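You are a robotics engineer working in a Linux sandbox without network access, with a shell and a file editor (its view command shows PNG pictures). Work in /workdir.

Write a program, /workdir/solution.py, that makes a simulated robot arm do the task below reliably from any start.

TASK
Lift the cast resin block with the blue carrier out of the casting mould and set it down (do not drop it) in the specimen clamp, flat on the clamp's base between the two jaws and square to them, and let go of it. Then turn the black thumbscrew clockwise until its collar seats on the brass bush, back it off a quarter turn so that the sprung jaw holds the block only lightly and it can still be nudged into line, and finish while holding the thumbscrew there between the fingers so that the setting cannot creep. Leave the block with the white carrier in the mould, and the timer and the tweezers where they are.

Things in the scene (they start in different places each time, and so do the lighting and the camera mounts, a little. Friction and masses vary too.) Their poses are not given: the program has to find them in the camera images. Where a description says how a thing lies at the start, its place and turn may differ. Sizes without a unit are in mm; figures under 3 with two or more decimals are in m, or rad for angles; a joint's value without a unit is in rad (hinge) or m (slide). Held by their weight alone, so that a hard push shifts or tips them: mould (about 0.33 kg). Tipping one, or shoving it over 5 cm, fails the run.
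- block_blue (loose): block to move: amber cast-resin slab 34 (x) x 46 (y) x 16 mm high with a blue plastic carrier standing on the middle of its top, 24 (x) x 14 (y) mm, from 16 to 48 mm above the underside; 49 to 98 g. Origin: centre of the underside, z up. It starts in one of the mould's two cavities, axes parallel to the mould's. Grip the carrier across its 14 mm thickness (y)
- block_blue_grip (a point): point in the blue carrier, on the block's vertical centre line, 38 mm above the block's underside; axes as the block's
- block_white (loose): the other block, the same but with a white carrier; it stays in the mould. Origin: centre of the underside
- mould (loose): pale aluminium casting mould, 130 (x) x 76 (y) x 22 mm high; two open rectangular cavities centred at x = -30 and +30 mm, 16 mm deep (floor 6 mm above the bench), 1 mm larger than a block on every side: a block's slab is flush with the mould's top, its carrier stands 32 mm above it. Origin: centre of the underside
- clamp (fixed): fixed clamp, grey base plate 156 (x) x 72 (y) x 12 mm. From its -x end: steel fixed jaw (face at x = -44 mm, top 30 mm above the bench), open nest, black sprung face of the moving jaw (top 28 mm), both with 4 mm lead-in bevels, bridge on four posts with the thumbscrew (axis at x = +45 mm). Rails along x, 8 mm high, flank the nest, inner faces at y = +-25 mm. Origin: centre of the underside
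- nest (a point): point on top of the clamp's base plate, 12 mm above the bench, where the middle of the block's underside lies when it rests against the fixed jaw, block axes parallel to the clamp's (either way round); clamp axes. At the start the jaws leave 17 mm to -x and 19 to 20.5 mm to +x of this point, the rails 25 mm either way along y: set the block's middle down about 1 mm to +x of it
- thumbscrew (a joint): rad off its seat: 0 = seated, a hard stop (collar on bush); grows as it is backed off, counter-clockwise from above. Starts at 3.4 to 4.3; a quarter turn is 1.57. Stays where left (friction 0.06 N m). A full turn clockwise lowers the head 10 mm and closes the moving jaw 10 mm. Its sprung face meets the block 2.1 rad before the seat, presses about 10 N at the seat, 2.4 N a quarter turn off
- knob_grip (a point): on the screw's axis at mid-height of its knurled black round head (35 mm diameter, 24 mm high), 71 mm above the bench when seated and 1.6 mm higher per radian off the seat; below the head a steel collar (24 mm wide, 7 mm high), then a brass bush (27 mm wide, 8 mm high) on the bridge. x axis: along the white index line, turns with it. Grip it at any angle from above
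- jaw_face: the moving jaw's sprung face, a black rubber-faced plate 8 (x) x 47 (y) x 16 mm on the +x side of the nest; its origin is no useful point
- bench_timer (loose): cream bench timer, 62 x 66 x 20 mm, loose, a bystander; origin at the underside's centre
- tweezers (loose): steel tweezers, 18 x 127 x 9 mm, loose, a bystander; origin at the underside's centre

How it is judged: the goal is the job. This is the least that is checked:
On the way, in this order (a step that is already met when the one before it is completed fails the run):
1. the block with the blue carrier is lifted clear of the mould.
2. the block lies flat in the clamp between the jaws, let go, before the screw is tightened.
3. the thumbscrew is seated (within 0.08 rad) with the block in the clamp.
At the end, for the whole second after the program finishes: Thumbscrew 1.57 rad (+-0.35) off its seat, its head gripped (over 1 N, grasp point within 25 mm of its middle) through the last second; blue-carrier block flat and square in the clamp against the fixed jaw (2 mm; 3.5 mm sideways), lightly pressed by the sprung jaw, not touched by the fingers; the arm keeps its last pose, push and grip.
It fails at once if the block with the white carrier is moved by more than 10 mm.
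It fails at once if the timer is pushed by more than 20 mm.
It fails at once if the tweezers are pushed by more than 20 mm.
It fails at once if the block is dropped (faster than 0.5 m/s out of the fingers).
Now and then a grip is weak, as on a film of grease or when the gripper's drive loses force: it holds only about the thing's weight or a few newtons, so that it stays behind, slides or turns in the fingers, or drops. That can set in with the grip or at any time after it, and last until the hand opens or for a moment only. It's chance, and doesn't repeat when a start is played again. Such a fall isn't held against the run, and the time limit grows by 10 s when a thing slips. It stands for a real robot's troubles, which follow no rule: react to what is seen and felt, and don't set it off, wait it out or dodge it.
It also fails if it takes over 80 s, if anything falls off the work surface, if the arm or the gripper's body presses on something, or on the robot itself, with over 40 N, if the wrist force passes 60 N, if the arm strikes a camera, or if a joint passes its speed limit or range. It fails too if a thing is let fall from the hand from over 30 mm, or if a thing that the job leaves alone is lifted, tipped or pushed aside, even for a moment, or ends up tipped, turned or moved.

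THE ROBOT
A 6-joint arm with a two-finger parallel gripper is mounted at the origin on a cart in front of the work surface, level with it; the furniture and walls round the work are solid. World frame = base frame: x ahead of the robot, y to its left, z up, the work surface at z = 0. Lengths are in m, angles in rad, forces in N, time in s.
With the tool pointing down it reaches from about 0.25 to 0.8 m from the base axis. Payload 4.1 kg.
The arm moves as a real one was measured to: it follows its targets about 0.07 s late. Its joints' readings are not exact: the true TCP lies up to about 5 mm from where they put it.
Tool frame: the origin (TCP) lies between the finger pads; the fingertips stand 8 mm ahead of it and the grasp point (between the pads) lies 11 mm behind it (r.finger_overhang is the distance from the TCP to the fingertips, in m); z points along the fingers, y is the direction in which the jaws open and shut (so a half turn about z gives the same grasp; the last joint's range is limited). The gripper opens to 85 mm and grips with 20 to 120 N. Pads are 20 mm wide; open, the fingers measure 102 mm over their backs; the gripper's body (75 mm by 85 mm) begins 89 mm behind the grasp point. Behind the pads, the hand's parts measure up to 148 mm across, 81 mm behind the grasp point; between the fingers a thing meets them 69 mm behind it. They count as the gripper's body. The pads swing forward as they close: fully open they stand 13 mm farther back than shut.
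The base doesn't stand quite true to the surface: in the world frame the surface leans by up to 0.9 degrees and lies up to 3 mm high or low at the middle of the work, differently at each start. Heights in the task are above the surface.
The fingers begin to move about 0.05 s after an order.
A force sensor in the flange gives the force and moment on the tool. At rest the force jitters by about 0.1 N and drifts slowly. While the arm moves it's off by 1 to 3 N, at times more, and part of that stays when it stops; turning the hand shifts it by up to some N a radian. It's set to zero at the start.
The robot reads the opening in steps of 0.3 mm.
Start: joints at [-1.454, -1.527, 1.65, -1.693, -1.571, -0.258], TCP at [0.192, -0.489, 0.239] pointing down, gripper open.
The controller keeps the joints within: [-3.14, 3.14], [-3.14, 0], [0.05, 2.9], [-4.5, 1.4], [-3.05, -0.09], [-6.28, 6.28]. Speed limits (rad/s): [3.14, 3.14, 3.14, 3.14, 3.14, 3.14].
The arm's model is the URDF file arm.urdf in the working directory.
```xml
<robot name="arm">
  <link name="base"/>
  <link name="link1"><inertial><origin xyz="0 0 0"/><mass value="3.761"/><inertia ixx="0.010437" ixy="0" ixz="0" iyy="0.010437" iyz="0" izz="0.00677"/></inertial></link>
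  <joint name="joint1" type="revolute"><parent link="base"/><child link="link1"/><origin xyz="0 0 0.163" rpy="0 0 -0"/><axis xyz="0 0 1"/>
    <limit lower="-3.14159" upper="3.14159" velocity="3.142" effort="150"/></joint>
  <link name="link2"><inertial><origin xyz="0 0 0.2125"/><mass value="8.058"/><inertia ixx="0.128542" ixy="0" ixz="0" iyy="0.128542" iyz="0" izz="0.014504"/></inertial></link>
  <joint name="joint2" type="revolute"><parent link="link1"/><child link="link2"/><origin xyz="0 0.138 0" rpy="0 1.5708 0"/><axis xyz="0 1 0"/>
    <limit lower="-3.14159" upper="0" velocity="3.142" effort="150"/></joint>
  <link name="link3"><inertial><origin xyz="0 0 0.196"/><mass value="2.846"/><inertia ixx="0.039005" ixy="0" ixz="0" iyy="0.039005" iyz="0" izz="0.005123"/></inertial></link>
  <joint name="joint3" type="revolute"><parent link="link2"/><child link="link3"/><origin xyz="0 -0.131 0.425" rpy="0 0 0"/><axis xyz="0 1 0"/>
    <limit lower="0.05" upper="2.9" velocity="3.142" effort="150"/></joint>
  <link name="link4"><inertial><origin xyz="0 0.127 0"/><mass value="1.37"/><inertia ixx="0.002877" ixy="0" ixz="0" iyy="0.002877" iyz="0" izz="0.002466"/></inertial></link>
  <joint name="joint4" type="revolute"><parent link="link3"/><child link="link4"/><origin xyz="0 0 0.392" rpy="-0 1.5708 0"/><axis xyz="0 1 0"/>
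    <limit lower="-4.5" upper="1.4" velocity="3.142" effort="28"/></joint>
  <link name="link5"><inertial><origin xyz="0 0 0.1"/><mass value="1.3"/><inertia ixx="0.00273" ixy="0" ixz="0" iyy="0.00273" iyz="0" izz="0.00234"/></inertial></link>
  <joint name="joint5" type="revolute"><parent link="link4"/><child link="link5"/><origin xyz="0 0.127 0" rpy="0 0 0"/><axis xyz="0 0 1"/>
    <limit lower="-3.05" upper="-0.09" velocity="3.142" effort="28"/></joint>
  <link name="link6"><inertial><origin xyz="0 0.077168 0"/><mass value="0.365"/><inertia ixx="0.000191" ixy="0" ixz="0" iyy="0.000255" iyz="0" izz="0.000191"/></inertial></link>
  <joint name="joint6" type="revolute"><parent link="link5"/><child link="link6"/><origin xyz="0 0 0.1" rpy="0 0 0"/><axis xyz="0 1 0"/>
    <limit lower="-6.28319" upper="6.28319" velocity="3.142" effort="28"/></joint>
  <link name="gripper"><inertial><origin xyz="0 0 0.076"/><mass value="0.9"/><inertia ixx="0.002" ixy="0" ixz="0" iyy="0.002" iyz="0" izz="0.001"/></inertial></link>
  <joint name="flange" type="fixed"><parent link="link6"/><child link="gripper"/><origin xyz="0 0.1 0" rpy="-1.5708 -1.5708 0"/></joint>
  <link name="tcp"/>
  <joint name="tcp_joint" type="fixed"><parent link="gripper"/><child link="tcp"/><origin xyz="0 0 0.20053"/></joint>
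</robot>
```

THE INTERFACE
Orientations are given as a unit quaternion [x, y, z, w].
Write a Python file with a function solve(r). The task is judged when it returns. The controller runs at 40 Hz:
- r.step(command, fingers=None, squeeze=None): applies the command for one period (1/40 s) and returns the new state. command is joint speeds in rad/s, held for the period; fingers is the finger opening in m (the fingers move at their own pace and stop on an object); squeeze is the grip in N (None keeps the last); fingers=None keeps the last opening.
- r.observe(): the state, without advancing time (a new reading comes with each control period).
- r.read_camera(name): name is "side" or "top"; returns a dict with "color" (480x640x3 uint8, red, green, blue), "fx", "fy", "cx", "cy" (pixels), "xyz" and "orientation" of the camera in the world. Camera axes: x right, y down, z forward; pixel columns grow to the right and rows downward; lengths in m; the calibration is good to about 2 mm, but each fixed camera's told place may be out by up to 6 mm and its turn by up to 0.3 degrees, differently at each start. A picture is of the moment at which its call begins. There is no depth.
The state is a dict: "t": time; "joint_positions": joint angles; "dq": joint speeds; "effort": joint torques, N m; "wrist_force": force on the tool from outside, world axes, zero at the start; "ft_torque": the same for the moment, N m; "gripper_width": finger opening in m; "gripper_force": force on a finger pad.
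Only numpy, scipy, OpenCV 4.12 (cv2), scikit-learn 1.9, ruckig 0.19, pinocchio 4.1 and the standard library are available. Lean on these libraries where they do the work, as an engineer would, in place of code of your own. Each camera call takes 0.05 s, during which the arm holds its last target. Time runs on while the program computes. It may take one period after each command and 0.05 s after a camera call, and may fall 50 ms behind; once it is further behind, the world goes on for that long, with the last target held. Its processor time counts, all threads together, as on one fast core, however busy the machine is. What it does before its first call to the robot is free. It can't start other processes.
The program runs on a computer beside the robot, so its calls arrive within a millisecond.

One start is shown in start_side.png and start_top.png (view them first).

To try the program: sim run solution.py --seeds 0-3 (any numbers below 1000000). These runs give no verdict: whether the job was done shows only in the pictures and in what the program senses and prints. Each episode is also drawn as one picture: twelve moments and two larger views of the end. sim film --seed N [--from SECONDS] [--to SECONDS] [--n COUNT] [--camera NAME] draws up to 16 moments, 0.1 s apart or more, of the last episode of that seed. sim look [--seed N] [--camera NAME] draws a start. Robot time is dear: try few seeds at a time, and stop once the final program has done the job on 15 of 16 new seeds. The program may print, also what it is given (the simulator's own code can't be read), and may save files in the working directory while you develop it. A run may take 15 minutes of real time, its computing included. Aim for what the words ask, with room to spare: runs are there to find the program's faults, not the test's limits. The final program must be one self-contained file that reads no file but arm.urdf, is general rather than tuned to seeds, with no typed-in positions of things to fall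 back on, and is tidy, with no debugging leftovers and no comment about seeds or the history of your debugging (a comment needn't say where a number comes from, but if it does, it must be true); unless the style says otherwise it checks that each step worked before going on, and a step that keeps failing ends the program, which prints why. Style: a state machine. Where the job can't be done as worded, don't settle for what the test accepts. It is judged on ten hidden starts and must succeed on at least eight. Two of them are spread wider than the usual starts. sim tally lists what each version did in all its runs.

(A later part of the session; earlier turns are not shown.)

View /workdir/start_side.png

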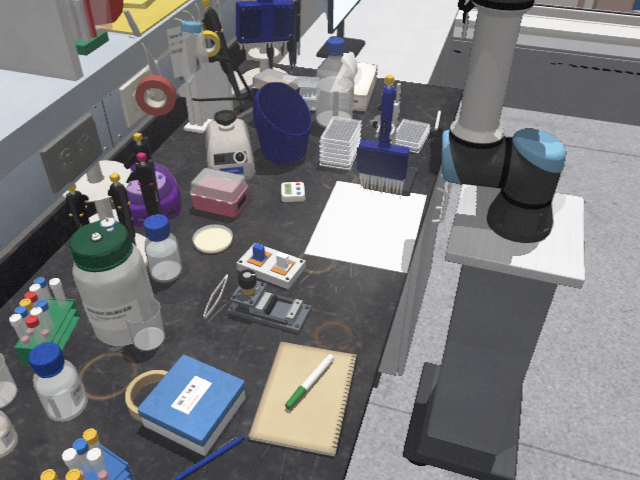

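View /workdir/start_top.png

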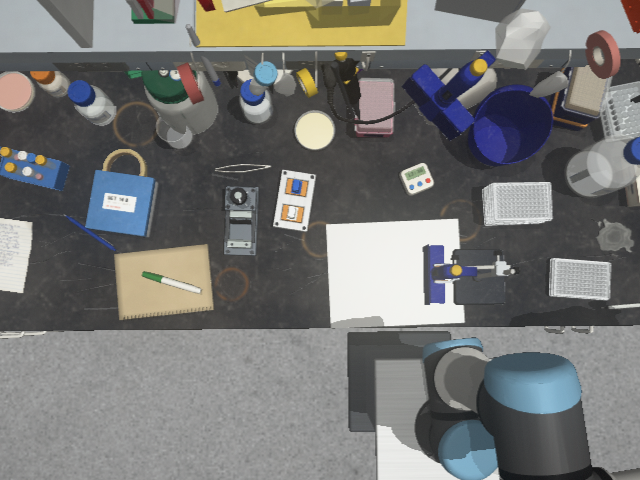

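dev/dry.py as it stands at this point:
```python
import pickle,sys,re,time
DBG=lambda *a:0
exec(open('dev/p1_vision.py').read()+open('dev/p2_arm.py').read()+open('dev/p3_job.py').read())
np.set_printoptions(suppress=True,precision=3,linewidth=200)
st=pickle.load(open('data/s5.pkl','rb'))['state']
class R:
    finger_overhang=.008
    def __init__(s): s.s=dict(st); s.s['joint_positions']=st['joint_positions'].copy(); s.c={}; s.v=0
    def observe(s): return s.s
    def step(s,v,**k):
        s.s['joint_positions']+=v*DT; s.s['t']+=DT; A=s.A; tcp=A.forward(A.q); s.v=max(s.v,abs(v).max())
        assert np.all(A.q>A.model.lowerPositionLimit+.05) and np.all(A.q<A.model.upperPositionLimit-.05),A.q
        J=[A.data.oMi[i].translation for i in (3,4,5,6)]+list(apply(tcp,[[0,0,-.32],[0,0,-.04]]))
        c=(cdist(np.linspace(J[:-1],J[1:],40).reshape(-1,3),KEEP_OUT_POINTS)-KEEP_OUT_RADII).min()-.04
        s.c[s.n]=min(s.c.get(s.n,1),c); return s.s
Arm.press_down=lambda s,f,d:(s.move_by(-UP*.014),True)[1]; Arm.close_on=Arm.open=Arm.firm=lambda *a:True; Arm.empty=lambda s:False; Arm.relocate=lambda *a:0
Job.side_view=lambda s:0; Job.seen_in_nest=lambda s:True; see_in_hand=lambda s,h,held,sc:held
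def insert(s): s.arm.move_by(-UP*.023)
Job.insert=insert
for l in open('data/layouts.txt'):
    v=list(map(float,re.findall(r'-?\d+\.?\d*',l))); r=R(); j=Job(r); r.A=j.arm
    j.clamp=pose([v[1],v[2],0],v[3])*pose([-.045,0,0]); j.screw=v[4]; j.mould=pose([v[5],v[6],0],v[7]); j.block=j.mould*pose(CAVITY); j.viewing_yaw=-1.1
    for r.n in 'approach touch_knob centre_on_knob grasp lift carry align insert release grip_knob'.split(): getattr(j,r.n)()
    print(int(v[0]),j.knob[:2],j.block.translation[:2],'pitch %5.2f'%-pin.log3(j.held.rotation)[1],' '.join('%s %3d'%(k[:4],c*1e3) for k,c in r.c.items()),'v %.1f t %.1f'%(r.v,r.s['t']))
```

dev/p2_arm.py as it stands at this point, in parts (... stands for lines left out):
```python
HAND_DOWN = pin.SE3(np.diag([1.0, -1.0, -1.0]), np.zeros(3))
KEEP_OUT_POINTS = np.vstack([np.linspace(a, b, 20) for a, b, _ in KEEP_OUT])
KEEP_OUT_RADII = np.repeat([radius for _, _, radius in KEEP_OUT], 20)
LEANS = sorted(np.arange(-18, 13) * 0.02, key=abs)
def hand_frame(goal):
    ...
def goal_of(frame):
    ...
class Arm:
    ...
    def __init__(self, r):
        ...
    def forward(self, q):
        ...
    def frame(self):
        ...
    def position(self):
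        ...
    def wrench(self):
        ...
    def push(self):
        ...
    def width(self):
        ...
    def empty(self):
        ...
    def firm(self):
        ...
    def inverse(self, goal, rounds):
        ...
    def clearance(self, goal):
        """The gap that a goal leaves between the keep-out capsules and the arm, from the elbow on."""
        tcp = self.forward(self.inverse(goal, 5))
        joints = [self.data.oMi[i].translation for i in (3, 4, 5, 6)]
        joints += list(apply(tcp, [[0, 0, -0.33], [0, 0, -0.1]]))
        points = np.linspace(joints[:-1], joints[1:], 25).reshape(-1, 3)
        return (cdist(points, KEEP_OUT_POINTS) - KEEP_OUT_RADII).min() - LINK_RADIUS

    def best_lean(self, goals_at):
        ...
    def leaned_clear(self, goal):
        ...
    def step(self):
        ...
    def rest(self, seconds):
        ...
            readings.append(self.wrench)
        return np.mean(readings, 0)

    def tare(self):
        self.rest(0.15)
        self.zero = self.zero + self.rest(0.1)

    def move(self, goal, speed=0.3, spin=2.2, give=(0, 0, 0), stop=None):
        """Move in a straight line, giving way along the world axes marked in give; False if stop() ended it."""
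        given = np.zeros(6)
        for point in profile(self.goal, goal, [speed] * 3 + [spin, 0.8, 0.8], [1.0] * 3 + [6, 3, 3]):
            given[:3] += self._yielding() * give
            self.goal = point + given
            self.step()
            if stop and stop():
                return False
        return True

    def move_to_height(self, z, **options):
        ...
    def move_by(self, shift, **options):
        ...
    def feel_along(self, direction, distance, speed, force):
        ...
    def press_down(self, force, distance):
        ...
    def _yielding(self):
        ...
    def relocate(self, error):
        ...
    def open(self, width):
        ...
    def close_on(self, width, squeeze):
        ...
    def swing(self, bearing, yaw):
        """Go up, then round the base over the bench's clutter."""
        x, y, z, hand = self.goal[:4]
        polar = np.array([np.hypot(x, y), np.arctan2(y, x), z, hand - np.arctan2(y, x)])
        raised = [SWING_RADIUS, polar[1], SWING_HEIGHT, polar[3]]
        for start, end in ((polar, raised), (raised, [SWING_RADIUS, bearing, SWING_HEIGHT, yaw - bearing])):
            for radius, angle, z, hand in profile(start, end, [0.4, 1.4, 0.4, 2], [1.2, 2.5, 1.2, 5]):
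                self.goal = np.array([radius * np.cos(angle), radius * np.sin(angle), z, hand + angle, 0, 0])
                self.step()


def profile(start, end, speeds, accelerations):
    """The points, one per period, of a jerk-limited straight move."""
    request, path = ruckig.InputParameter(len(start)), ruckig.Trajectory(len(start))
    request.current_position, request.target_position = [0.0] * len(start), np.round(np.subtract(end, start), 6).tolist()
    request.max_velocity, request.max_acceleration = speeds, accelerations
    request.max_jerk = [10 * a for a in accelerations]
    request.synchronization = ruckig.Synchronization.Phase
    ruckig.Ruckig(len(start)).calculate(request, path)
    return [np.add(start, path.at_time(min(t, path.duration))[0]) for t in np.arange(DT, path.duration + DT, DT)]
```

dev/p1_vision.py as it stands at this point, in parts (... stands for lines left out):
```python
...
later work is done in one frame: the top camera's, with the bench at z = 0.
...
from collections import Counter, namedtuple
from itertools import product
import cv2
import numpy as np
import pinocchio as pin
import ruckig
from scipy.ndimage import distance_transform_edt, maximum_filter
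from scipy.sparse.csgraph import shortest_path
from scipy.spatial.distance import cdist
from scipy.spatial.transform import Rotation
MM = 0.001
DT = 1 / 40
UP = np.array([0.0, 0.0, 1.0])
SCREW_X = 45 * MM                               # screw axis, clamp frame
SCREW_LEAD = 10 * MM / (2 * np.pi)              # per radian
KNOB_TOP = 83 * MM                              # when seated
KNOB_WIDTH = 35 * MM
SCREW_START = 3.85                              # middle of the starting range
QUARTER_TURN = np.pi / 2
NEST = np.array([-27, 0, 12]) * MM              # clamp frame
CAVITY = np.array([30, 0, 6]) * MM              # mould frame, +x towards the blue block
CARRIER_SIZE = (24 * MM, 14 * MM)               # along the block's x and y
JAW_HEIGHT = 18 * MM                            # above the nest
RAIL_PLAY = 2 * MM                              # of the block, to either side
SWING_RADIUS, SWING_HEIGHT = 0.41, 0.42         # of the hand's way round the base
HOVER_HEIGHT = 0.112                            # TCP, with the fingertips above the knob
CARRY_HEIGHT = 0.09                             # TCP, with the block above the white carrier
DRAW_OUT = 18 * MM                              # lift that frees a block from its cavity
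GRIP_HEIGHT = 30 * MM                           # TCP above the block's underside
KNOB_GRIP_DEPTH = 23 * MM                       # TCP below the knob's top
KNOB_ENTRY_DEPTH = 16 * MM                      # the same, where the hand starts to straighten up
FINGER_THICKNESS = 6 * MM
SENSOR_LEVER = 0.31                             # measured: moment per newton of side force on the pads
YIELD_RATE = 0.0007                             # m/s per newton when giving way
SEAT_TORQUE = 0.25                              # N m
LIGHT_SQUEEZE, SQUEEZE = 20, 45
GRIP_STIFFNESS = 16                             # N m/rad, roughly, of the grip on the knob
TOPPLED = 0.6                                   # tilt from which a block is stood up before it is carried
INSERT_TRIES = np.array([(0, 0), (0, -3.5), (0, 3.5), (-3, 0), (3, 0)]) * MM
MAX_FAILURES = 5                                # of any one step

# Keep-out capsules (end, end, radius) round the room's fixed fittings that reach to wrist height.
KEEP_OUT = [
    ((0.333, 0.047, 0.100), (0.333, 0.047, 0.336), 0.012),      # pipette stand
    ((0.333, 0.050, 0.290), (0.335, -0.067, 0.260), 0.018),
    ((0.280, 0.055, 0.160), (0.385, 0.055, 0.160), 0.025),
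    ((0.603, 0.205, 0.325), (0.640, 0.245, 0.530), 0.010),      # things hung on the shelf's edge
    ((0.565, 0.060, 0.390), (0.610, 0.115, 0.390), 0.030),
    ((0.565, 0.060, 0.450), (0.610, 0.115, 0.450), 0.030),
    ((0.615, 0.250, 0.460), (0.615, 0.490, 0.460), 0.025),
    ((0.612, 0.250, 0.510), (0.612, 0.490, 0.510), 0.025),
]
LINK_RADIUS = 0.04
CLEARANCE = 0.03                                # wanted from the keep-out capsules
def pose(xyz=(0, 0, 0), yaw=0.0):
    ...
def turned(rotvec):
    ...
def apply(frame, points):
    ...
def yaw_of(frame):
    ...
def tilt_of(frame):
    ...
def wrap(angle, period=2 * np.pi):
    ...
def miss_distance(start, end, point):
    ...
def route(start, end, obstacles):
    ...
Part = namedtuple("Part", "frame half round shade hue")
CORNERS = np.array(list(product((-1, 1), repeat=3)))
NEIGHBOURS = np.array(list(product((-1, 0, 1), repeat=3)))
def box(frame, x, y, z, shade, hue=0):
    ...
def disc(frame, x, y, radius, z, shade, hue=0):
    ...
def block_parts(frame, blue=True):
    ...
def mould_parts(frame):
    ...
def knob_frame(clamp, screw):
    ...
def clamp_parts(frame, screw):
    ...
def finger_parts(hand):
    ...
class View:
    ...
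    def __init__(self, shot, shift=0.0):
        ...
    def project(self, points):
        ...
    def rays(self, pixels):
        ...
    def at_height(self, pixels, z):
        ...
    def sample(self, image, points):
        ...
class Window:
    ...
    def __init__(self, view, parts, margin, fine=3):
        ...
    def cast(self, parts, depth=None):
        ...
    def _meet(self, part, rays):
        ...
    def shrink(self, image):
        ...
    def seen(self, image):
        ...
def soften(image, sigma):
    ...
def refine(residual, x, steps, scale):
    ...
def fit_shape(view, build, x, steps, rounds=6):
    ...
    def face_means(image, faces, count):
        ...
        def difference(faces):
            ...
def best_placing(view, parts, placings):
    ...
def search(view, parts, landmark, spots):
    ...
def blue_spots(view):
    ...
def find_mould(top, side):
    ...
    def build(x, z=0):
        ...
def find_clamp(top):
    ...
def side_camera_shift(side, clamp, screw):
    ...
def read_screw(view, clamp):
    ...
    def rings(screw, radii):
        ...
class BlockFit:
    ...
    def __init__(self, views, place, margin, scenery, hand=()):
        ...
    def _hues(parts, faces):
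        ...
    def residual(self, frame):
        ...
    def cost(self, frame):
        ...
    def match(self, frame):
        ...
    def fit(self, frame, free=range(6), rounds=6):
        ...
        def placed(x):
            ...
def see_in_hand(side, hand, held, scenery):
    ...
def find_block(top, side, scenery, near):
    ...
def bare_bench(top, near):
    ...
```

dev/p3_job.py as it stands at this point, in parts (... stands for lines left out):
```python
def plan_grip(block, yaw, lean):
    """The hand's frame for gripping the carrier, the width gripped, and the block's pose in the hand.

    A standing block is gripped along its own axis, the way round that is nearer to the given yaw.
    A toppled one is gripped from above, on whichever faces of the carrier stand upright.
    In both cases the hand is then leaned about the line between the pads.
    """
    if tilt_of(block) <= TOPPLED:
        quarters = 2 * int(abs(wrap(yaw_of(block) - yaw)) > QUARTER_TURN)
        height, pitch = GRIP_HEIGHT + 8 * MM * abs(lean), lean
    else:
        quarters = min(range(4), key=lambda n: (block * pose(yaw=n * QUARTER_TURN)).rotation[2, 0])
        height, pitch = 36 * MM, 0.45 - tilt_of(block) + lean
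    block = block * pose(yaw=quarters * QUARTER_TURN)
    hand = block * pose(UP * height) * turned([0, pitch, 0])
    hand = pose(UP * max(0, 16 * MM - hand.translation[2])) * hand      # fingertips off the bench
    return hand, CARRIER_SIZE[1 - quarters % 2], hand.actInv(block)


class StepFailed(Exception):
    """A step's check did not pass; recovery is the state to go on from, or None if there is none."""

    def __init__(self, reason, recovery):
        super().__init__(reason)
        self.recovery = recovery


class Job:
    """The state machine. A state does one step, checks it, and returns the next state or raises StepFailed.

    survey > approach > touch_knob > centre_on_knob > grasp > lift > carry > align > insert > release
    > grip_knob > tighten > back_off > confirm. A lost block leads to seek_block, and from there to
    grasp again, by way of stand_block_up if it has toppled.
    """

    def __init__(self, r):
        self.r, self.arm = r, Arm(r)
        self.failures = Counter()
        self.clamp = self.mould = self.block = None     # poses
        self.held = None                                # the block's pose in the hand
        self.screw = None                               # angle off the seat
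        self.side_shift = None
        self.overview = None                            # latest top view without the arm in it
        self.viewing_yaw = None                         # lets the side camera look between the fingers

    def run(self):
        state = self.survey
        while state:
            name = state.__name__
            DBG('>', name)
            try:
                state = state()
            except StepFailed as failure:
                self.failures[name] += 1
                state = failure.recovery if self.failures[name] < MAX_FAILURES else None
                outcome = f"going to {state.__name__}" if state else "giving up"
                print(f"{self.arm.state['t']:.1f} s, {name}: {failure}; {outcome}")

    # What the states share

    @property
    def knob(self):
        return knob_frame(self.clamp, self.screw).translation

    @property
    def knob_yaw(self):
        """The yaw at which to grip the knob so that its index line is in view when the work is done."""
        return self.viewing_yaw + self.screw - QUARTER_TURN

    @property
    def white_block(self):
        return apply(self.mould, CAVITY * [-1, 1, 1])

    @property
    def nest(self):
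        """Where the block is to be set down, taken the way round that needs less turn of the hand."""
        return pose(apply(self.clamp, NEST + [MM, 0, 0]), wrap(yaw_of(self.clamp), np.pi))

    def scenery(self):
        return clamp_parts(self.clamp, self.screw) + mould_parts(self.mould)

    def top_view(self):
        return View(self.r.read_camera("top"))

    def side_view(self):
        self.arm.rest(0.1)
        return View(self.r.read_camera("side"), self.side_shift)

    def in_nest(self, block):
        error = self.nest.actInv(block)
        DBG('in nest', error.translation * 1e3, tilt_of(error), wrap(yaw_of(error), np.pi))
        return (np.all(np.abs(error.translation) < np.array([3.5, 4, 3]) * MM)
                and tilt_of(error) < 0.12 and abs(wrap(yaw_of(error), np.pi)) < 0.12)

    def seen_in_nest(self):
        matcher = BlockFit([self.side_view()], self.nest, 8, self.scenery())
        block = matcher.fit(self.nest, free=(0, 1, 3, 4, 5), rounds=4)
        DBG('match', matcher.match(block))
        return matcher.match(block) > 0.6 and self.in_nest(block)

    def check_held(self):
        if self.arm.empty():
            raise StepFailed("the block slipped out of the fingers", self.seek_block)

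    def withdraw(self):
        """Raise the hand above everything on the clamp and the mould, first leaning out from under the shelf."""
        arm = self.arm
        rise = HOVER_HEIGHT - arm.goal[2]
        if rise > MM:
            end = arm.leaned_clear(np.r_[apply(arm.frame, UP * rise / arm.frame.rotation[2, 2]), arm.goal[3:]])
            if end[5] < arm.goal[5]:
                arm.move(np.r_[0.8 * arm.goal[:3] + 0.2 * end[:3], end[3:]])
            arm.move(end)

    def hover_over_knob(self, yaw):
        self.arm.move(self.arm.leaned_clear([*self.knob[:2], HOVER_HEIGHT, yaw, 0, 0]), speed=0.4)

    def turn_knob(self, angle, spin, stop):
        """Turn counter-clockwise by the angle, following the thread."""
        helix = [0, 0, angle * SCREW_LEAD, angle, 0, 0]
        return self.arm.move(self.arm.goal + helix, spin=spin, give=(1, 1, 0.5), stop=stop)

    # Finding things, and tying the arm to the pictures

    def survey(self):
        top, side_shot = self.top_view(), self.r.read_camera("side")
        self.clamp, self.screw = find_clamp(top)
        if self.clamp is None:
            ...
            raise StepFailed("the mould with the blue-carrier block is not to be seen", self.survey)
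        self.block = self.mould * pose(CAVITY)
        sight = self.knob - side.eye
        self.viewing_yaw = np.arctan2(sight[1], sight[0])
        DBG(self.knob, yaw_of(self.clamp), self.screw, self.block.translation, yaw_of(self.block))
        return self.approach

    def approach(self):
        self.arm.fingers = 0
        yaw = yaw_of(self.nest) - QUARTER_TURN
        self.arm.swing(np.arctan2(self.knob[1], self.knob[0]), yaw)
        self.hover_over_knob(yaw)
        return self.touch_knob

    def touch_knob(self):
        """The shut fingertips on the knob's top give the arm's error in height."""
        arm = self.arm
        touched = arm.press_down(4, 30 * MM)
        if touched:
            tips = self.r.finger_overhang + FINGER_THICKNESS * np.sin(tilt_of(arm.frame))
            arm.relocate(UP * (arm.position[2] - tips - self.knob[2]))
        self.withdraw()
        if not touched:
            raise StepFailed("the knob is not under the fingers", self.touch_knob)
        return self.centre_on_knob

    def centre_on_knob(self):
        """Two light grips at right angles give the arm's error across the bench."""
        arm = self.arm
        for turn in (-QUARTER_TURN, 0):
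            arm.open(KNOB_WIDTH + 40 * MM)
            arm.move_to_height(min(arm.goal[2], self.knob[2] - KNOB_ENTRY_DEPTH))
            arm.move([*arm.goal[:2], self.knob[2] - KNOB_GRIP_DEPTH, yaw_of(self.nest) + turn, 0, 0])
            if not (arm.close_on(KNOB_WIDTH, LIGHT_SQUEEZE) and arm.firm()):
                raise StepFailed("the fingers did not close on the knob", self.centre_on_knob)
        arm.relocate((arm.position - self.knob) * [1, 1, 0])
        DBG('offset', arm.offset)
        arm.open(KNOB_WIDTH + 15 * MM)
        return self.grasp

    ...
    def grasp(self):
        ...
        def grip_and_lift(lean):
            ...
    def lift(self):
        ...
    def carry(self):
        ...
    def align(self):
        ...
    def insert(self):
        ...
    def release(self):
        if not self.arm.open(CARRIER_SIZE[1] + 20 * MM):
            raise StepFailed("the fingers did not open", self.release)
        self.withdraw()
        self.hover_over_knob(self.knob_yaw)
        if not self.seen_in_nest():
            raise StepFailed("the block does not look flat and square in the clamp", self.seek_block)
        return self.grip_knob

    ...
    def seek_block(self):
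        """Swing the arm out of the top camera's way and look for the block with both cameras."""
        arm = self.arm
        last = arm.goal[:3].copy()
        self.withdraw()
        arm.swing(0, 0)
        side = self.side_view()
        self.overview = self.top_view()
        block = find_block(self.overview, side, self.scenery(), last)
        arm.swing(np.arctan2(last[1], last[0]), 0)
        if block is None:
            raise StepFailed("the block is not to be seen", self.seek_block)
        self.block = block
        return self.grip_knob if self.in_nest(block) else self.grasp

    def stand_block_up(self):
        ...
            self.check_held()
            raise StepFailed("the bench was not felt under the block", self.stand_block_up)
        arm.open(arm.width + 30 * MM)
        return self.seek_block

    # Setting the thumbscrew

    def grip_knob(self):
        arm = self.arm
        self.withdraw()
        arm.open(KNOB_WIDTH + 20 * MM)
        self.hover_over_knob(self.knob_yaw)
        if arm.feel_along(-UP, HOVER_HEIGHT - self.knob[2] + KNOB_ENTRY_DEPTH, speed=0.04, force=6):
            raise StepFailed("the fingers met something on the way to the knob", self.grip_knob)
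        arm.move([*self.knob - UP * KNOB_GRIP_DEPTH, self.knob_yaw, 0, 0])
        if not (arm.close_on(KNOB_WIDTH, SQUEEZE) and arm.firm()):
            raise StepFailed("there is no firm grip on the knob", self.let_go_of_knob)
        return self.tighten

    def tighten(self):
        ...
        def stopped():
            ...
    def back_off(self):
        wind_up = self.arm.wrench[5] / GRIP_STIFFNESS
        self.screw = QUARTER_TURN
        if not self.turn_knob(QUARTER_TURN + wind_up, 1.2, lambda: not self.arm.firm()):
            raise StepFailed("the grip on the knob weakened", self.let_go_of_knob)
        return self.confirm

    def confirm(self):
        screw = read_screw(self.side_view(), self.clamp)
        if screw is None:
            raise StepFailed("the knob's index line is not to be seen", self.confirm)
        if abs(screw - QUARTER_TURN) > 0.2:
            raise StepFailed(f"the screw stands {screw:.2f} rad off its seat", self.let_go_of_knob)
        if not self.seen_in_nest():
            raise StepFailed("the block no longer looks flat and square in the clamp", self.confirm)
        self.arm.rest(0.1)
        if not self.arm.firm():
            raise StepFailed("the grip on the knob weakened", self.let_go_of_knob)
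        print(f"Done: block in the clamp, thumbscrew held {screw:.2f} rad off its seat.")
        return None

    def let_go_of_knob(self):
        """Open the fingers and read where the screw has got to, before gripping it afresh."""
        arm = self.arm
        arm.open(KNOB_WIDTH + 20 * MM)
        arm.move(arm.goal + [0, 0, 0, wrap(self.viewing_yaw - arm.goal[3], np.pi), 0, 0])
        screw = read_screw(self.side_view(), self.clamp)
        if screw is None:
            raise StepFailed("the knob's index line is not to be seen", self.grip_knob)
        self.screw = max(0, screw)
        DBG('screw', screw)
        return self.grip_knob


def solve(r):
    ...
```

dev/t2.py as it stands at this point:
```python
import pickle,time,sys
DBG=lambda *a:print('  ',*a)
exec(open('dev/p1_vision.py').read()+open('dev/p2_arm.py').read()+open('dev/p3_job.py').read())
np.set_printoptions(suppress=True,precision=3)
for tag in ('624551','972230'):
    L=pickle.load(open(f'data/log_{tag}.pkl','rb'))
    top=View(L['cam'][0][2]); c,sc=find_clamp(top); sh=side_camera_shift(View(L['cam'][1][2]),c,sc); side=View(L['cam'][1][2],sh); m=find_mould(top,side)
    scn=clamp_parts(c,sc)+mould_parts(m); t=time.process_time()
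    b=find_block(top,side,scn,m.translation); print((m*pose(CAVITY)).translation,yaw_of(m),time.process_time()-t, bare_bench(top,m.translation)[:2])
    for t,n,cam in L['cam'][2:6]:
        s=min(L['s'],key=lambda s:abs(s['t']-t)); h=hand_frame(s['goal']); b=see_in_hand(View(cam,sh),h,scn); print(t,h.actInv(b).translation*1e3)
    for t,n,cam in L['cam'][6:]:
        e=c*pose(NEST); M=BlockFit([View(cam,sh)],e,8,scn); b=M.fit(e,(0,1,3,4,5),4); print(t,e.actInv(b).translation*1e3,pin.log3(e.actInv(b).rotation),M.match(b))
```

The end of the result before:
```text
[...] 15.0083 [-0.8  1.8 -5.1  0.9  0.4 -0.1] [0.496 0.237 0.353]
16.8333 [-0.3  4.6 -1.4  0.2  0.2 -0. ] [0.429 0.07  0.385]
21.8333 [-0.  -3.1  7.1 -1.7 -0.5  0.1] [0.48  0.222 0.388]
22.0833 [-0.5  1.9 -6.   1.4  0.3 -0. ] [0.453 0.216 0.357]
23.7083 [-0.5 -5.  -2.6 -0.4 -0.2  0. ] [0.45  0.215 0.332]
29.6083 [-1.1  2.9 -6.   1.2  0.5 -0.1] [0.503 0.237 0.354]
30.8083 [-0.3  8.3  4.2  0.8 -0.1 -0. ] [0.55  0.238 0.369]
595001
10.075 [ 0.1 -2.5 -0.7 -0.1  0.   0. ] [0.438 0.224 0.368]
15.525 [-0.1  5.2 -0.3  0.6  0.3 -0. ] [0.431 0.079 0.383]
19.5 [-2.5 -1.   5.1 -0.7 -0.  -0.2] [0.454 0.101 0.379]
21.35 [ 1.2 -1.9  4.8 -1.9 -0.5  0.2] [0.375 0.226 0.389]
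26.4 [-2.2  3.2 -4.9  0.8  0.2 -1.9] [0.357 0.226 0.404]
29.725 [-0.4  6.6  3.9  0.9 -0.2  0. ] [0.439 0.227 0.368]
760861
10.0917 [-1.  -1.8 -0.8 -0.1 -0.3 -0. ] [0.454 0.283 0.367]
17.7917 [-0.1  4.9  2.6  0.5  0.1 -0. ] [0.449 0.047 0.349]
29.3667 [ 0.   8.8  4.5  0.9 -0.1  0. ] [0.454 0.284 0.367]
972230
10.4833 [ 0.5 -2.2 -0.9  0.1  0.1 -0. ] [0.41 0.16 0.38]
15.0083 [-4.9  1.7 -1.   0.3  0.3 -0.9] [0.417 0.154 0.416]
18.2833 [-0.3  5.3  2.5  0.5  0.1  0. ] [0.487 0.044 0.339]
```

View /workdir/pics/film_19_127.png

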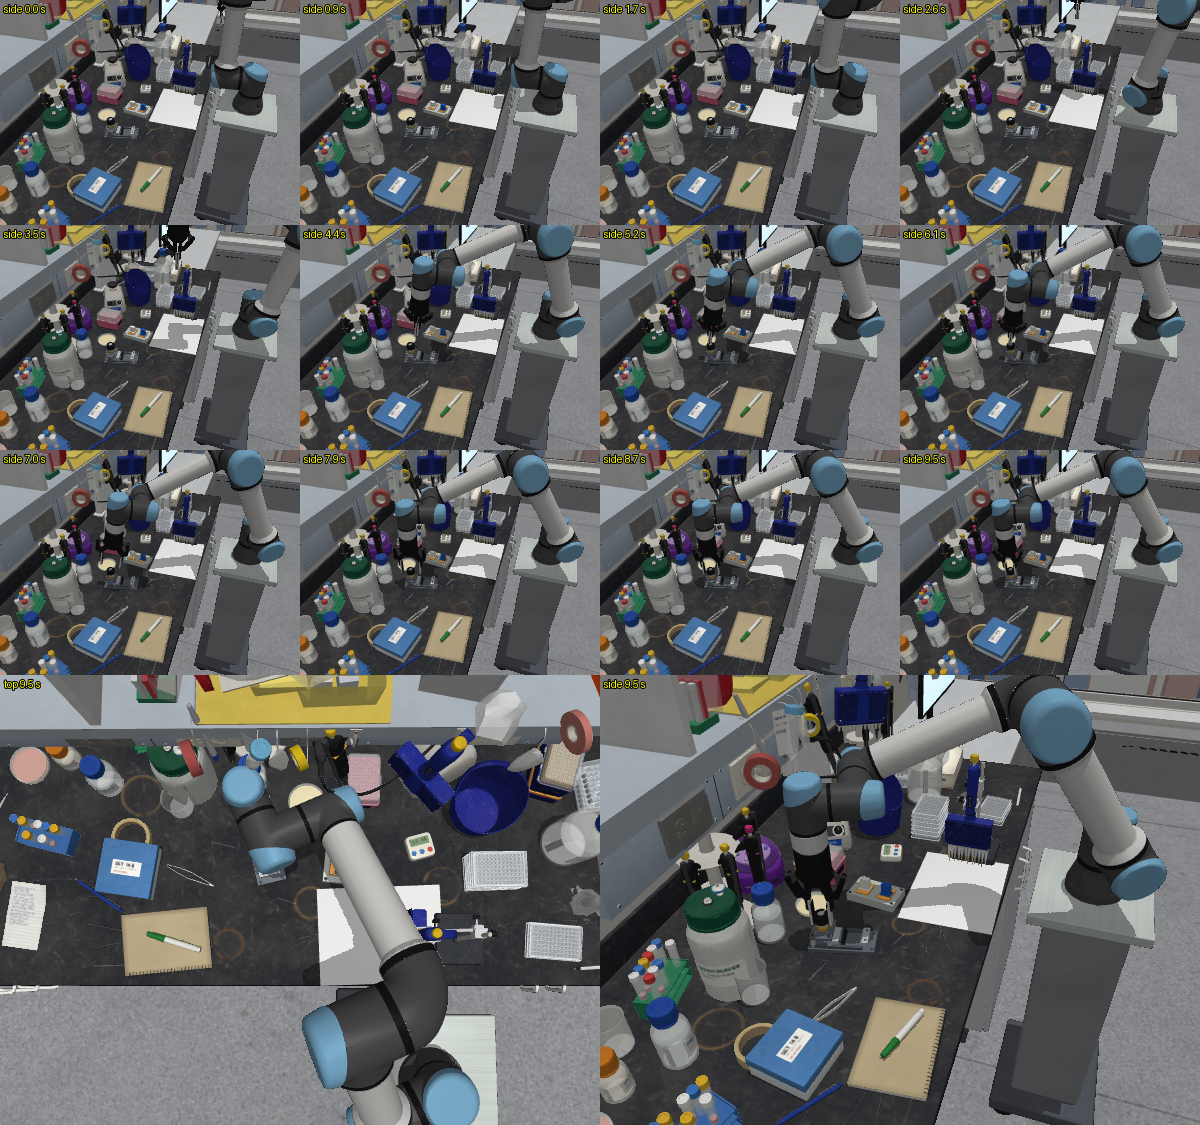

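```bash
cd /workdir; python3 - <<'E'
s=open('dev/p2_arm.py').read()
s=s.replace('''        joints = [self.data.oMi[i].translation for i in (3, 4, 5, 6)]
        joints += list(apply(tcp, [[0, 0, -0.33], [0, 0, -0.1]]))
        points = np.linspace(joints[:-1], joints[1:], 25).reshape(-1, 3)
''','''        elbow, wrist1, wrist2, wrist3 = (self.data.oMi[i].translation for i in (3, 4, 5, 6))
        forearm_cap = apply(self.data.oMi[4], [0, -0.04, 0])
        wrist_cap, palm = apply(tcp, [[0, 0, -0.325], [0, 0, -0.1]])
        spine = [elbow, wrist1, forearm_cap, wrist2, wrist3, wrist_cap, palm]
        points = np.linspace(spine[:-1], spine[1:], 25).reshape(-1, 3)
''')
a=s.index('    def move(self'); b=s.index('            given[:3] +=')
s=s[:a]+'''    def move(self, goal, speed=0.3, **options):
        """Move in a straight line."""
        return self.follow(profile(self.goal, goal, [speed] * 3 + [2.2, 0.8, 0.8], [1.0] * 3 + [6, 3, 3]), **options)

    def follow(self, goals, give=(0, 0, 0), stop=None):
        """Run through goals, giving way along the world axes marked in give; False if stop() ended it."""
        given = np.zeros(6)
        for point in goals:
'''+s[b:]
s=s.replace('''    @property
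    def width''','''    @property
    def twist(self):
        return self.wrench[3:] @ self.frame.rotation[:, 2]

    @property
    def width''')
open('dev/p2_arm.py','w').write(s)

s=open('dev/p1_vision.py').read()
s=s.replace("FINGER_THICKNESS = 6 * MM\n","LEANING_STROKE = 2.3                            # longest turn of the knob with a leaning hand\nPAD_HALF_WIDTH = 10 * MM\n")
s=s.replace("((0.603, 0.205, 0.325), (0.640, 0.245, 0.530), 0.010)","((0.603, 0.208, 0.325), (0.636, 0.245, 0.530), 0.010)")
open('dev/p1_vision.py','w').write(s)

s=open('dev/p3_job.py').read()
s=s.replace('''class StepFailed''','''def knob_goal(top, yaw, lean):
    """The goal for gripping the knob, with the hand leaned about the line between the pads."""
    return np.array([*top - UP * KNOB_GRIP_DEPTH, yaw, -lean * np.sin(yaw), lean * np.cos(yaw)])


class StepFailed''')
a=s.index('    @property\n    def knob_yaw'); b=s.index('    @property\n    def white_block')
s=s[:a]+'''    @property
    def stroke(self):
        """How far the next grip is to turn the screw in. A leaning hand swings round with it, so it takes two."""
        return self.screw / 2 if self.knob_lean and self.screw > LEANING_STROKE else self.screw

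    @property
    def knob_yaw(self):
        """The yaw to grip the knob at. Upright, the viewing yaw is reached on backing off; leaning, on each stroke."""
        return self.viewing_yaw + self.stroke - (0 if self.knob_lean else QUARTER_TURN)

'''+s[b:]
s=s.replace("between the fingers\n\n    def run","between the fingers\n        self.knob_lean = 0                              # of the hand on the knob, if the shelf is in the way\n\n    def run")
a=s.index('        helix = '); b=s.index('    # Finding things')
s=s[:a]+'''        top, yaw = self.arm.goal[:3] + UP * KNOB_GRIP_DEPTH, self.arm.goal[3]
        helix = [knob_goal(top + UP * SCREW_LEAD * turn, yaw + turn, self.knob_lean)
                 for turn, in profile([0], [angle], [spin], [4])]
        return self.arm.follow(helix, give=(1, 1, 0.5), stop=stop)

    def close_on_knob(self, yaw, squeeze, top):
        """Open the fingers round the knob, turn them to the yaw and grip; True if the grip is firm."""
        self.arm.move(knob_goal(top, yaw, self.knob_lean))
        return self.arm.close_on(KNOB_WIDTH, squeeze) and self.arm.firm()

'''.replace("Open the fingers round the knob, turn them to","Turn the open fingers round the knob to")+s[b:]
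a=s.index('    def approach'); b=s.index('    def touch_knob')
s=s[:a]+'''    def approach(self):
        arm = self.arm
        arm.fingers = 0
        arm.swing(np.arctan2(self.knob[1], self.knob[0]), self.viewing_yaw)
        self.hover_over_knob(self.viewing_yaw)
        yaws = self.viewing_yaw + np.linspace(-0.1, LEANING_STROKE, 4)
        self.knob_lean = arm.best_lean(lambda lean: [knob_goal(self.knob, yaw, lean) for yaw in yaws])
        DBG('knob lean', self.knob_lean)
        return self.touch_knob

'''+s[b:]
s=s.replace("FINGER_THICKNESS","PAD_HALF_WIDTH")
a=s.index('        for turn in (-QUARTER_TURN, 0)'); b=s.index('                raise StepFailed("the fingers did not close on the knob"')
s=s[:a]+'''        for turn in (0, QUARTER_TURN):
            arm.open(KNOB_WIDTH + 40 * MM)
            arm.move_to_height(min(arm.goal[2], self.knob[2] - KNOB_ENTRY_DEPTH))
            if not self.close_on_knob(self.viewing_yaw + turn, LIGHT_SQUEEZE, np.r_[arm.goal[:2], self.knob[2]]):
'''+s[b:]
s=s.replace('''in the clamp", self.seek_block)
        return self.grip_knob''','''in the clamp", self.seek_block)
        return self.reach_knob''').replace("return self.grip_knob if self.in_nest","return self.reach_knob if self.in_nest")
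a=s.index('    def grip_knob'); b=s.index('    def confirm')
s=s[:a]+'''    def reach_knob(self):
        arm = self.arm
        self.withdraw()
        arm.open(KNOB_WIDTH + 20 * MM)
        self.hover_over_knob(self.knob_yaw)
        if arm.feel_along(-UP, HOVER_HEIGHT - self.knob[2] + KNOB_ENTRY_DEPTH, speed=0.04, force=6):
            raise StepFailed("the fingers met something on the way to the knob", self.reach_knob)
        return self.grip_knob

    def grip_knob(self):
        if not self.close_on_knob(self.knob_yaw, SQUEEZE, self.knob):
            raise StepFailed("there is no firm grip on the knob", self.let_go_of_knob)
        return self.tighten if self.stroke < self.screw else self.seat

    def tighten(self):
        """A stroke that ends short of the seat."""
        stroke = self.stroke
        if not self.turn_knob(-stroke, 1.3, lambda: not self.arm.firm()):
            raise StepFailed("the grip on the knob weakened", self.let_go_of_knob)
        self.screw -= stroke
        return self.let_go_of_knob

    def seat(self):
        """Turn clockwise, the last part slowly, until the hard stop is felt."""
        arm = self.arm

        def stopped():
            return arm.twist > SEAT_TORQUE or not arm.firm()

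        y0 = arm.goal[3]  # DBG
        if self.turn_knob(-max(0, self.screw - 0.3), 1.3, stopped):
            self.turn_knob(-0.6, 0.3, stopped)
        arm.rest(0.2)
        if arm.twist < 0.8 * SEAT_TORQUE:
            raise StepFailed("the fingers slipped before the seat was felt", self.let_go_of_knob)
        DBG('seat', y0 - arm.goal[3], self.screw, arm.wrench)
        self.screw = 0
        return self.back_off

    def back_off(self):
        wind_up = self.arm.twist / GRIP_STIFFNESS
        self.screw = QUARTER_TURN
        if not self.turn_knob(QUARTER_TURN + wind_up, 1.2, lambda: not self.arm.firm()):
            raise StepFailed("the grip on the knob weakened", self.let_go_of_knob)
        return self.hold_in_view if self.knob_lean else self.confirm

    def hold_in_view(self):
        """Take a fresh grip on the knob, without turning it, that leaves its index line in view."""
        self.arm.open(KNOB_WIDTH + 20 * MM)
        if not self.close_on_knob(self.viewing_yaw, SQUEEZE, self.knob):
            raise StepFailed("there is no firm grip on the knob", self.hold_in_view)
        return self.confirm

'''+s[b:]
s=s.replace('''            raise StepFailed("the grip on the knob weakened", self.let_go_of_knob)
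        print''','''            raise StepFailed("the grip on the knob weakened", self.hold_in_view)
        print''')
s=s.replace("arm.move(arm.goal + [0, 0, 0, wrap(self.viewing_yaw - arm.goal[3], np.pi), 0, 0])","arm.move(knob_goal(self.knob, self.viewing_yaw, self.knob_lean))")
s=s.replace('''    > grip_knob > tighten > back_off > confirm. A lost block leads to seek_block, and from there to
    grasp again, by way of stand_block_up if it has toppled.''','''    > reach_knob > grip_knob > seat > back_off > confirm.
    A hand that has to lean away from the shelf also goes through tighten and hold_in_view.
    A lost block leads to seek_block and a new grasp, and to stand_block_up if it has toppled.
    A slip on the knob leads to let_go_of_knob and a new grip.''')
open('dev/p3_job.py','w').write(s)

s=open('dev/dry.py').read()
s=s.replace("J=[A.data.oMi[i].translation for i in (3,4,5,6)]+list(apply(tcp,[[0,0,-.32],[0,0,-.04]]))","c=A.clearance(A.goal)").replace("        c=(cdist(np.linspace(J[:-1],J[1:],40).reshape(-1,3),KEEP_OUT_POINTS)-KEEP_OUT_RADII).min()-.04\n","")
s=s.replace("Job.insert=insert","Job.insert=insert; read_screw=lambda *a:j.screw; Job.confirm=lambda s:None; Arm.twist=property(lambda s:.24)").replace("s.arm.move_by(-UP*.023)","s.arm.move_by(-UP*.023); return s.release")
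s=s.replace("    for r.n in 'approach touch_knob centre_on_knob grasp lift carry align insert release grip_knob'.split(): getattr(j,r.n)()","    if v[1]<.53 and v[6]>.23: continue\n    f=j.approach\n    while f: r.n=f.__name__; f=f()").replace("'pitch %5.2f'%-pin.log3(j.held.rotation)[1]","'%5.2f %5.2f'%(-pin.log3(j.held.rotation)[1],j.knob_lean)")
open('dev/dry.py','w').write(s)
E
cat >> data/layouts.txt <<'E'
900 0.615 0.40 0.3 4.2 0.55 0.2 0.2
901 0.60 0.35 -0.35 4.2 0.52 0.15 3.0
902 0.58 0.30 -0.35 3.5 0.42 0.42 3.0
E
python3 dev/dry.py
cat > dev/cl.py <<'E'
import pickle,sys
DBG=lambda *a:0
exec(open('dev/p1_vision.py').read()+open('dev/p2_arm.py').read())
for tag in sys.argv[1:]:
    S=pickle.load(open(f'data/log_{tag}.pkl','rb'))['s']
    class R:
        def observe(s): return S[0]
    A=Arm(R()); c=[]
    for s in S:
        A.q=s['joint_positions'].copy(); c.append(A.clearance(goal_of(A.forward(A.q)*HAND_DOWN)))
    print(tag,round(min(c)*1e3,1),S[np.argmin(c)]['t'],'last',round(c[-1]*1e3,1))
E
python3 dev/cl.py 727718 729469 595001 760861 972230
```

```text
100 [0.582 0.401] [0.56  0.216] -0.08 -0.24 appr  30 touc  30 cent  32 gras  16 lift  14 carr  30 alig  46 inse  72 rele  30 reac  30 grip  26 tigh  34 seat  26 back  26 hold  34 v 2.4 t 27.9
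102 [0.431 0.386] [0.573 0.212] -0.12  0.00 appr 103 touc 120 cent 109 gras  14 lift  12 carr  26 alig  77 inse  74 rele  74 reac 111 grip 109 seat 106 back 106 v 2.4 t 25.2
103 [0.468 0.471] [0.569 0.187] -0.10  0.00 appr  81 touc  81 cent  81 gras  13 lift  13 carr  27 alig 144 inse 154 rele  81 reac  81 grip  94 seat  95 back  95 v 2.2 t 24.4
106 [0.556 0.417] [0.518 0.299] -0.00 -0.10 appr  36 touc  36 cent  34 gras  31 lift  36 carr  36 alig  72 inse  77 rele  36 reac  36 grip  32 tigh  32 seat  27 back  27 hold  32 v 2.3 t 25.9
113 [0.507 0.371] [0.569 0.209] -0.12  0.00 appr  45 touc  45 cent  45 gras  13 lift  13 carr  27 alig  71 inse  67 rele  45 reac  45 grip  59 seat  63 back  65 v 2.3 t 24.6
115 [0.578 0.415] [0.544 0.304] -0.04 -0.20 appr  34 touc  34 cent  34 gras  30 lift  31 carr  31 alig  50 inse  66 rele  34 reac  34 grip  26 tigh  35 seat  29 back  29 hold  34 v 2.3 t 27.0
118 [0.594 0.391] [0.575 0.209] -0.12 -0.36 appr  31 touc  31 cent  34 gras  12 lift  10 carr  24 alig  36 inse  82 rele  31 reac  31 grip  30 tigh  46 seat  40 back  40 hold  43 v 2.5 t 27.8
120 [0.57  0.378] [0.503 0.182]  0.10 -0.24 appr  35 touc  35 cent  37 gras  20 lift  20 carr  28 alig  43 inse  44 rele  33 reac  35 grip  34 tigh  35 seat  22 back  22 hold  35 v 2.4 t 28.5
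121 [0.433 0.437] [0.561 0.18 ] -0.06  0.00 appr 103 touc 117 cent 117 gras  15 lift  14 carr  27 alig 145 inse 140 rele 117 reac 117 grip 121 seat 120 back 120 v 2.3 t 25.5
122 [0.531 0.434] [0.439 0.312] -0.00  0.00 appr  34 touc  34 cent  35 gras  35 lift  48 carr  64 alig  96 inse  96 rele  34 reac  34 grip  41 seat  40 back  40 v 2.3 t 24.0
124 [0.539 0.326] [0.557 0.22 ] -0.08  0.00 appr  33 touc  33 cent  32 gras  17 lift  17 carr  31 alig  66 inse  58 rele  33 reac  33 grip  32 seat  32 back  33 v 2.2 t 24.3
127 [0.591 0.403] [0.505 0.211]  0.08 -0.32 appr  34 touc  34 cent  37 gras  21 lift  21 carr  30 alig  32 inse  32 rele  32 reac  34 grip  29 tigh  47 seat  36 back  36 hold  42 v 2.4 t 28.0
128 [0.481 0.379] [0.507 0.182]  0.10  0.00 appr  70 touc  70 cent  70 gras  21 lift  21 carr  31 alig 110 inse 101 rele  70 reac  70 grip  82 seat  85 back  87 v 2.3 t 24.2
129 [0.472 0.436] [0.562 0.191] -0.08  0.00 appr  79 touc  79 cent  79 gras  13 lift  13 carr  28 alig 142 inse 136 rele  79 reac  79 grip  89 seat  89 back  89 v 2.4 t 25.1
133 [0.473 0.439] [0.496 0.175]  0.14  0.00 appr  78 touc  78 cent  78 gras  19 lift  22 carr  33 alig 112 inse 109 rele  78 reac  78 grip  88 seat  88 back  88 v 2.2 t 24.7
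134 [0.413 0.39 ] [0.496 0.209]  0.10  0.00 appr 103 touc 125 cent 112 gras  22 lift  22 carr  33 alig 113 inse 109 rele 109 reac 114 grip 112 seat 110 back 110 v 2.3 t 24.2
137 [0.449 0.393] [0.568 0.206] -0.10  0.00 appr 102 touc 102 cent 102 gras  13 lift  12 carr  26 alig 113 inse 109 rele 102 reac 102 grip 112 seat 110 back 110 v 2.4 t 25.1
138 [0.537 0.44 ] [0.386 0.339] -0.00  0.00 appr  35 touc  35 cent  36 gras  36 lift  52 carr  66 alig  90 inse  91 rele  35 reac  35 grip  36 seat  36 back  36 v 2.3 t 24.1
139 [0.442 0.41 ] [0.499 0.181]  0.12  0.00 appr 103 touc 109 cent 109 gras  22 lift  22 carr  31 alig 132 inse 124 rele 109 reac 109 grip 118 seat 117 back 117 v 2.2 t 25.3
900 [0.615 0.4  ] [0.579 0.206] -0.14 -0.36 appr  31 touc  31 cent  28 gras  11 lift  11 carr  23 alig  33 inse  67 rele  31 reac  31 grip  12 tigh  35 seat  35 back  35 hold  31 v 2.5 t 27.8
901 [0.6  0.35] [0.49  0.154]  0.10 -0.32 appr  32 touc  32 cent  21 gras  15 lift  15 carr  30 alig  22 inse  22 rele  32 reac  32 grip  18 tigh  18 seat   2 back   2 hold  18 v 2.4 t 28.8
902 [0.58 0.3 ] [0.39  0.424] -0.00 -0.18 appr  33 touc  33 cent  29 gras  29 lift 127 carr  46 alig  46 inse  48 rele  33 reac  33 grip  24 tigh  28 seat  23 back  23 hold  32 v 2.3 t 26.9
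727718 -5.4 9.5083 last -5.4
729469 -5.4 33.7583 last -5.2
595001 14.9 18.6 last 95.1
760861 22.1 15.7917 last 87.6
972230 -10.8 15.5333 last -10.5
```

```bash
cd /workdir; cat dev/p1_vision.py dev/p2_arm.py dev/p3_job.py dev/wrap.py > dev/run.py; sim run dev/run.py --seeds 127,106 | grep -v -e search -e '0.00 ring' -e ' > '
cat > dev/drop.py <<'E'

_carry=Job.carry; _n=[0]
def carry(self):
    _n[0]+=1
    if _n[0]==1:   # recovery test only: let the block go over the mould's edge
        a=self.arm; side=np.sign(self.mould.rotation[1,1]); p=apply(self.mould,CAVITY+[0,side*0.045,0])
        a.move([*p[:2],*a.goal[2:]]); a.move_to_height(0.059); a.rest(.1); a.open(0.04); a.move_to_height(.095); a.fingers=0; a.rest(.5); self.check_held()
    return _carry(self)
Job.carry=carry
E
cat dev/p1_vision.py dev/p2_arm.py dev/p3_job.py dev/drop.py dev/wrap.py > dev/run_drop.py; sim run dev/run_drop.py --seeds 103 | grep -v -e search -e '0.00 ring'
```

```text
seed 127: ran (43.8 s, 0.68 s of it while the program computed)
  peaks (forces smoothed over 0.04 s; joint_speed as a share of its limit): {'wrist_N': 14.86, 'joint_speed': 0.77}
  printed:
       0.00 [0.591  0.4058 0.0896] 0.2311 4.1335 [0.5039 0.2136 0.0061] 3.036
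       4.90 knob lean -0.36
       10.22 closed 0.0339 19.6751 [-0.0289  1.1846  1.755 ] [0.5895 0.4068 0.0674]
       13.32 closed 0.0339 20.8092 [-0.7877 -0.9841  0.5248] [0.5896 0.4062 0.0669]
       13.32 offset [-0.0014  0.0004  0.0001]
       13.50 grip [ 0.5039  0.2136  0.0367 -0.1056  0.0084  0.0796] 0.0213
       17.82 closed 0.0112 46.3893 [ 0.3112 -0.0473  1.8334] [0.5041 0.2136 0.037 ]
       20.02 swing -0.021 0.9555
       20.02 held [ 1.4321  0.     -0.165 ] [-0.   -0.08 -0.  ]
       22.40 down True [0.3101 0.0751 0.2699] [0.0304 0.1389 8.6266]
       23.20 rail [-0.1753  1.9612  1.7696]
       24.10 down [-0.3042 -0.3733 -0.0339] [0.506  0.3659 3.5402]
       26.35 match 0.9869
       26.35 in nest [-0.259  -0.2742  0.0013] 0.0133 -0.0544
       29.70 closed 0.0322 48.4538 [-1.2438 -3.0305  2.758 ] [0.5913 0.4056 0.0671]
       32.23 ring 2.75 122.8682 22.859
       32.23 screw 2.1013
       34.70 closed 0.0322 48.3246 [-1.0328 -3.0628  2.7942] [0.5913 0.4055 0.0639]
       37.95 seat 2.1428 2.1013 [-1.014  -3.1352  0.853  -0.1563 -0.3883  0.7423]
       42.10 closed 0.0322 47.8311 [-0.1276  1.3834  2.2528] [0.5913 0.4061 0.063 ]
       42.20 ring 2.25 175.8294 22.4876
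       42.35 match 0.9932
       42.35 in nest [-0.8656 -0.2332  0.0043] 0.024 -0.0175
    Done: block in the clamp, thumbscrew held 1.54 rad off its seat.
    log 727718
seed 106: ran (42.87 s, 0.64 s of it while the program computed)
  peaks (forces smoothed over 0.04 s; joint_speed as a share of its limit): {'wrist_N': 12.85, 'joint_speed': 0.71}
  printed:
       0.00 [0.5507 0.4104 0.0884] -0.0247 3.4148 [0.5116 0.2943 0.0057] -0.1266
       4.89 knob lean -0.06
       10.77 closed 0.0339 19.7207 [0.3145 0.5657 1.4968] [0.5562 0.4144 0.068 ]
       14.44 closed 0.0339 19.8733 [-0.2558  0.3627  0.3993] [0.554  0.4181 0.0668]
       14.44 offset [0.0033 0.0077 0.0027]
       14.62 grip [ 0.5116  0.2943  0.0357 -0.1266  0.      0.    ] 0.0504
       19.02 closed 0.0112 46.3853 [0.1953 0.1496 2.2217] [0.5118 0.2943 0.036 ]
       20.97 swing -0.0823 0.949
       20.97 held [ 1.164   0.     -0.8205] [ 0.  0. -0.]
       23.37 down True [ 0.328   0.1606 -0.2093] [-0.1924 -0.0168  8.2518]
       24.17 rail [-0.1212  1.9076  1.2905]
       25.07 down [-0.1841 -0.3667 -0.4569] [0.4192 0.6536 3.7627]
       26.79 match 1.0054
       26.79 in nest [-0.8032  0.049   0.008 ] 0.0327 -0.0607
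       29.72 closed 0.0326 46.3221 [-1.596  -1.2739  3.1351] [0.5508 0.4104 0.0659]
       31.92 ring 2.25 164.7383 6.5169
       31.92 screw 1.7297
       34.14 closed 0.0326 46.3001 [-1.5721 -1.2539  3.0039] [0.5508 0.4104 0.0632]
       36.97 seat 1.7338 1.7297 [ 1.3626  0.407   0.9302 -0.0503 -0.2047  0.6724]
       41.17 closed 0.0326 48.53 [0.3923 0.4132 1.6141] [0.5508 0.4105 0.063 ]
       41.27 ring 2.0 161.207 7.6654
       41.42 match 1.0079
       41.42 in nest [-1.7315 -0.2518  0.0059] 0.0281 -0.0137
    Done: block in the clamp, thumbscrew held 1.59 rad off its seat.
    log 358234
seed 106 drawn, picture: /workdir/pics/film_21_106.png
seed 127 drawn, picture: /workdir/pics/film_21_127.png
2 run
seed 103: stopped at 22.69 s: the arm or the gripper's body pressed on something with over 40 N (gripper body/arm wrist3 on hung_pipettes_c7) (22.69 s, 0.6 s of it while the program computed)
  peaks (forces smoothed over 0.04 s; joint_speed as a share of its limit): {'wrist_N': 38.48, 'joint_speed': 0.73}
  printed:
       0.00 > survey
       0.00 [0.4663 0.4806 0.0887] 0.0784 3.5538 [0.5667 0.1991 0.006 ] -0.1347
       0.00 > approach
       4.97 knob lean 0.0
       4.97 > touch_knob
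       6.88 > centre_on_knob
       9.80 closed 0.0339 19.8282 [-0.4117  0.2197 -0.0042] [0.4643 0.4798 0.0664]
       13.57 closed 0.0339 19.8131 [ 0.2813 -0.3159 -0.0165] [0.4671 0.474  0.0675]
       13.57 offset [ 0.0008 -0.0066 -0.0008]
       13.75 > grasp
       13.75 grip [ 0.5667  0.1991  0.0368 -0.1347 -0.0134 -0.0991] 0.0129
       18.45 closed 0.0112 47.7751 [ 0.516  -0.4468  1.3139] [0.5669 0.199  0.0371]
       18.45 > lift
       19.48 > carry
    21.9 s, carry: the block slipped out of the fingers; going to seek_block
       21.85 > seek_block
    log 588578
seed 103 drawn, picture: /workdir/pics/film_22_103.png
1 run
```

```bash
cd /workdir; python3 - <<'E'
s=open('dev/p2_arm.py').read()
a=s.index('        """Go up, then round'); b=s.index('def profile')
s=s[:a]+'''        """Go up and in, then round the base over the bench's clutter."""
        def raised(angle, yaw):
            return np.array([SWING_RADIUS * np.cos(angle), SWING_RADIUS * np.sin(angle), SWING_HEIGHT, yaw, 0, 0])

        start = [np.arctan2(self.goal[1], self.goal[0]), self.goal[3]]
        self.move(raised(*start), speed=0.35)
        self.follow([raised(*point) for point in profile(start, [bearing, yaw], [1.3, 1.1], [2.5, 4])])


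'''+s[b:]
open('dev/p2_arm.py','w').write(s)
s=open('dev/dry.py').read()
s=s[:s.index("for l in open")]+'''
rng=np.random.default_rng(0)
D=[pickle.load(open(f'data/s{i}.pkl','rb')) for i in range(8)]
for d in D:
  top=View(d['top'][0]); c,sc=find_clamp(top); m=find_mould(top,View(d['side'][0],side_camera_shift(View(d['side'][0]),c,sc)))
  for kind in ('up','tilt','lie','lie'):
    r=R(); j=Job(r); r.A=j.arm; j.clamp,j.screw,j.mould=c,sc,m; j.block=m*pose(CAVITY); j.viewing_yaw=-1.1; j.top_view=lambda:top
    for r.n in 'approach touch_knob centre_on_knob grasp lift'.split(): getattr(j,r.n)()
    r.c={}; t0=r.s['t']; w=route(j.arm.goal[:3],np.r_[j.nest.translation[:2],.09],[(j.knob,.065),(j.white_block,.048)])[0]-j.arm.goal[:3]; p=(j.arm.goal[:3]+w/np.linalg.norm(w)*.075)*[1,1,0]
    b={'up':pose(p,.3),'tilt':pose(p+[0,0,.01])*turned([-.45,0,0]),'lie':pose(p+[0,0,.023],rng.normal()*.6)*turned([-1.7,0,0])}[kind]
    find_block=lambda *a:b; f=j.seek_block; spot=''
    while f.__name__!='insert':
        r.n=f.__name__
        try: f=f()
        except StepFailed as e: print(e); break
        if r.n=='stand_block_up': spot=j.arm.goal[:2].copy(); b=pose([*spot,0],j.arm.goal[3]+1.57)
    print(kind,p[:2],spot,' '.join('%s %3d'%(k[:4],c*1e3) for k,c in r.c.items()),'v %.1f t %.1f'%(r.v,r.s['t']-t0))
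'''
open('dev/dry2.py','w').write(s)
E
python3 dev/dry2.py
```

```text
Traceback (most recent call last):
  File "/workdir/dev/dry2.py", line 23, in <module>
    top=View(d['top'][0]); c,sc=find_clamp(top); m=find_mould(top,View(d['side'][0],side_camera_shift(View(d['side'][0]),c,sc)))
                                ~~~~~~~~~~^^^^^
  File "<string>", line 373, in find_clamp
  File "/workdir/dev/dry2.py", line 18, in <lambda>
    Job.insert=insert; read_screw=lambda *a:j.screw; Job.confirm=lambda s:None; Arm.twist=property(lambda s:.24)
                                            ^
NameError: name 'j' is not defined
```

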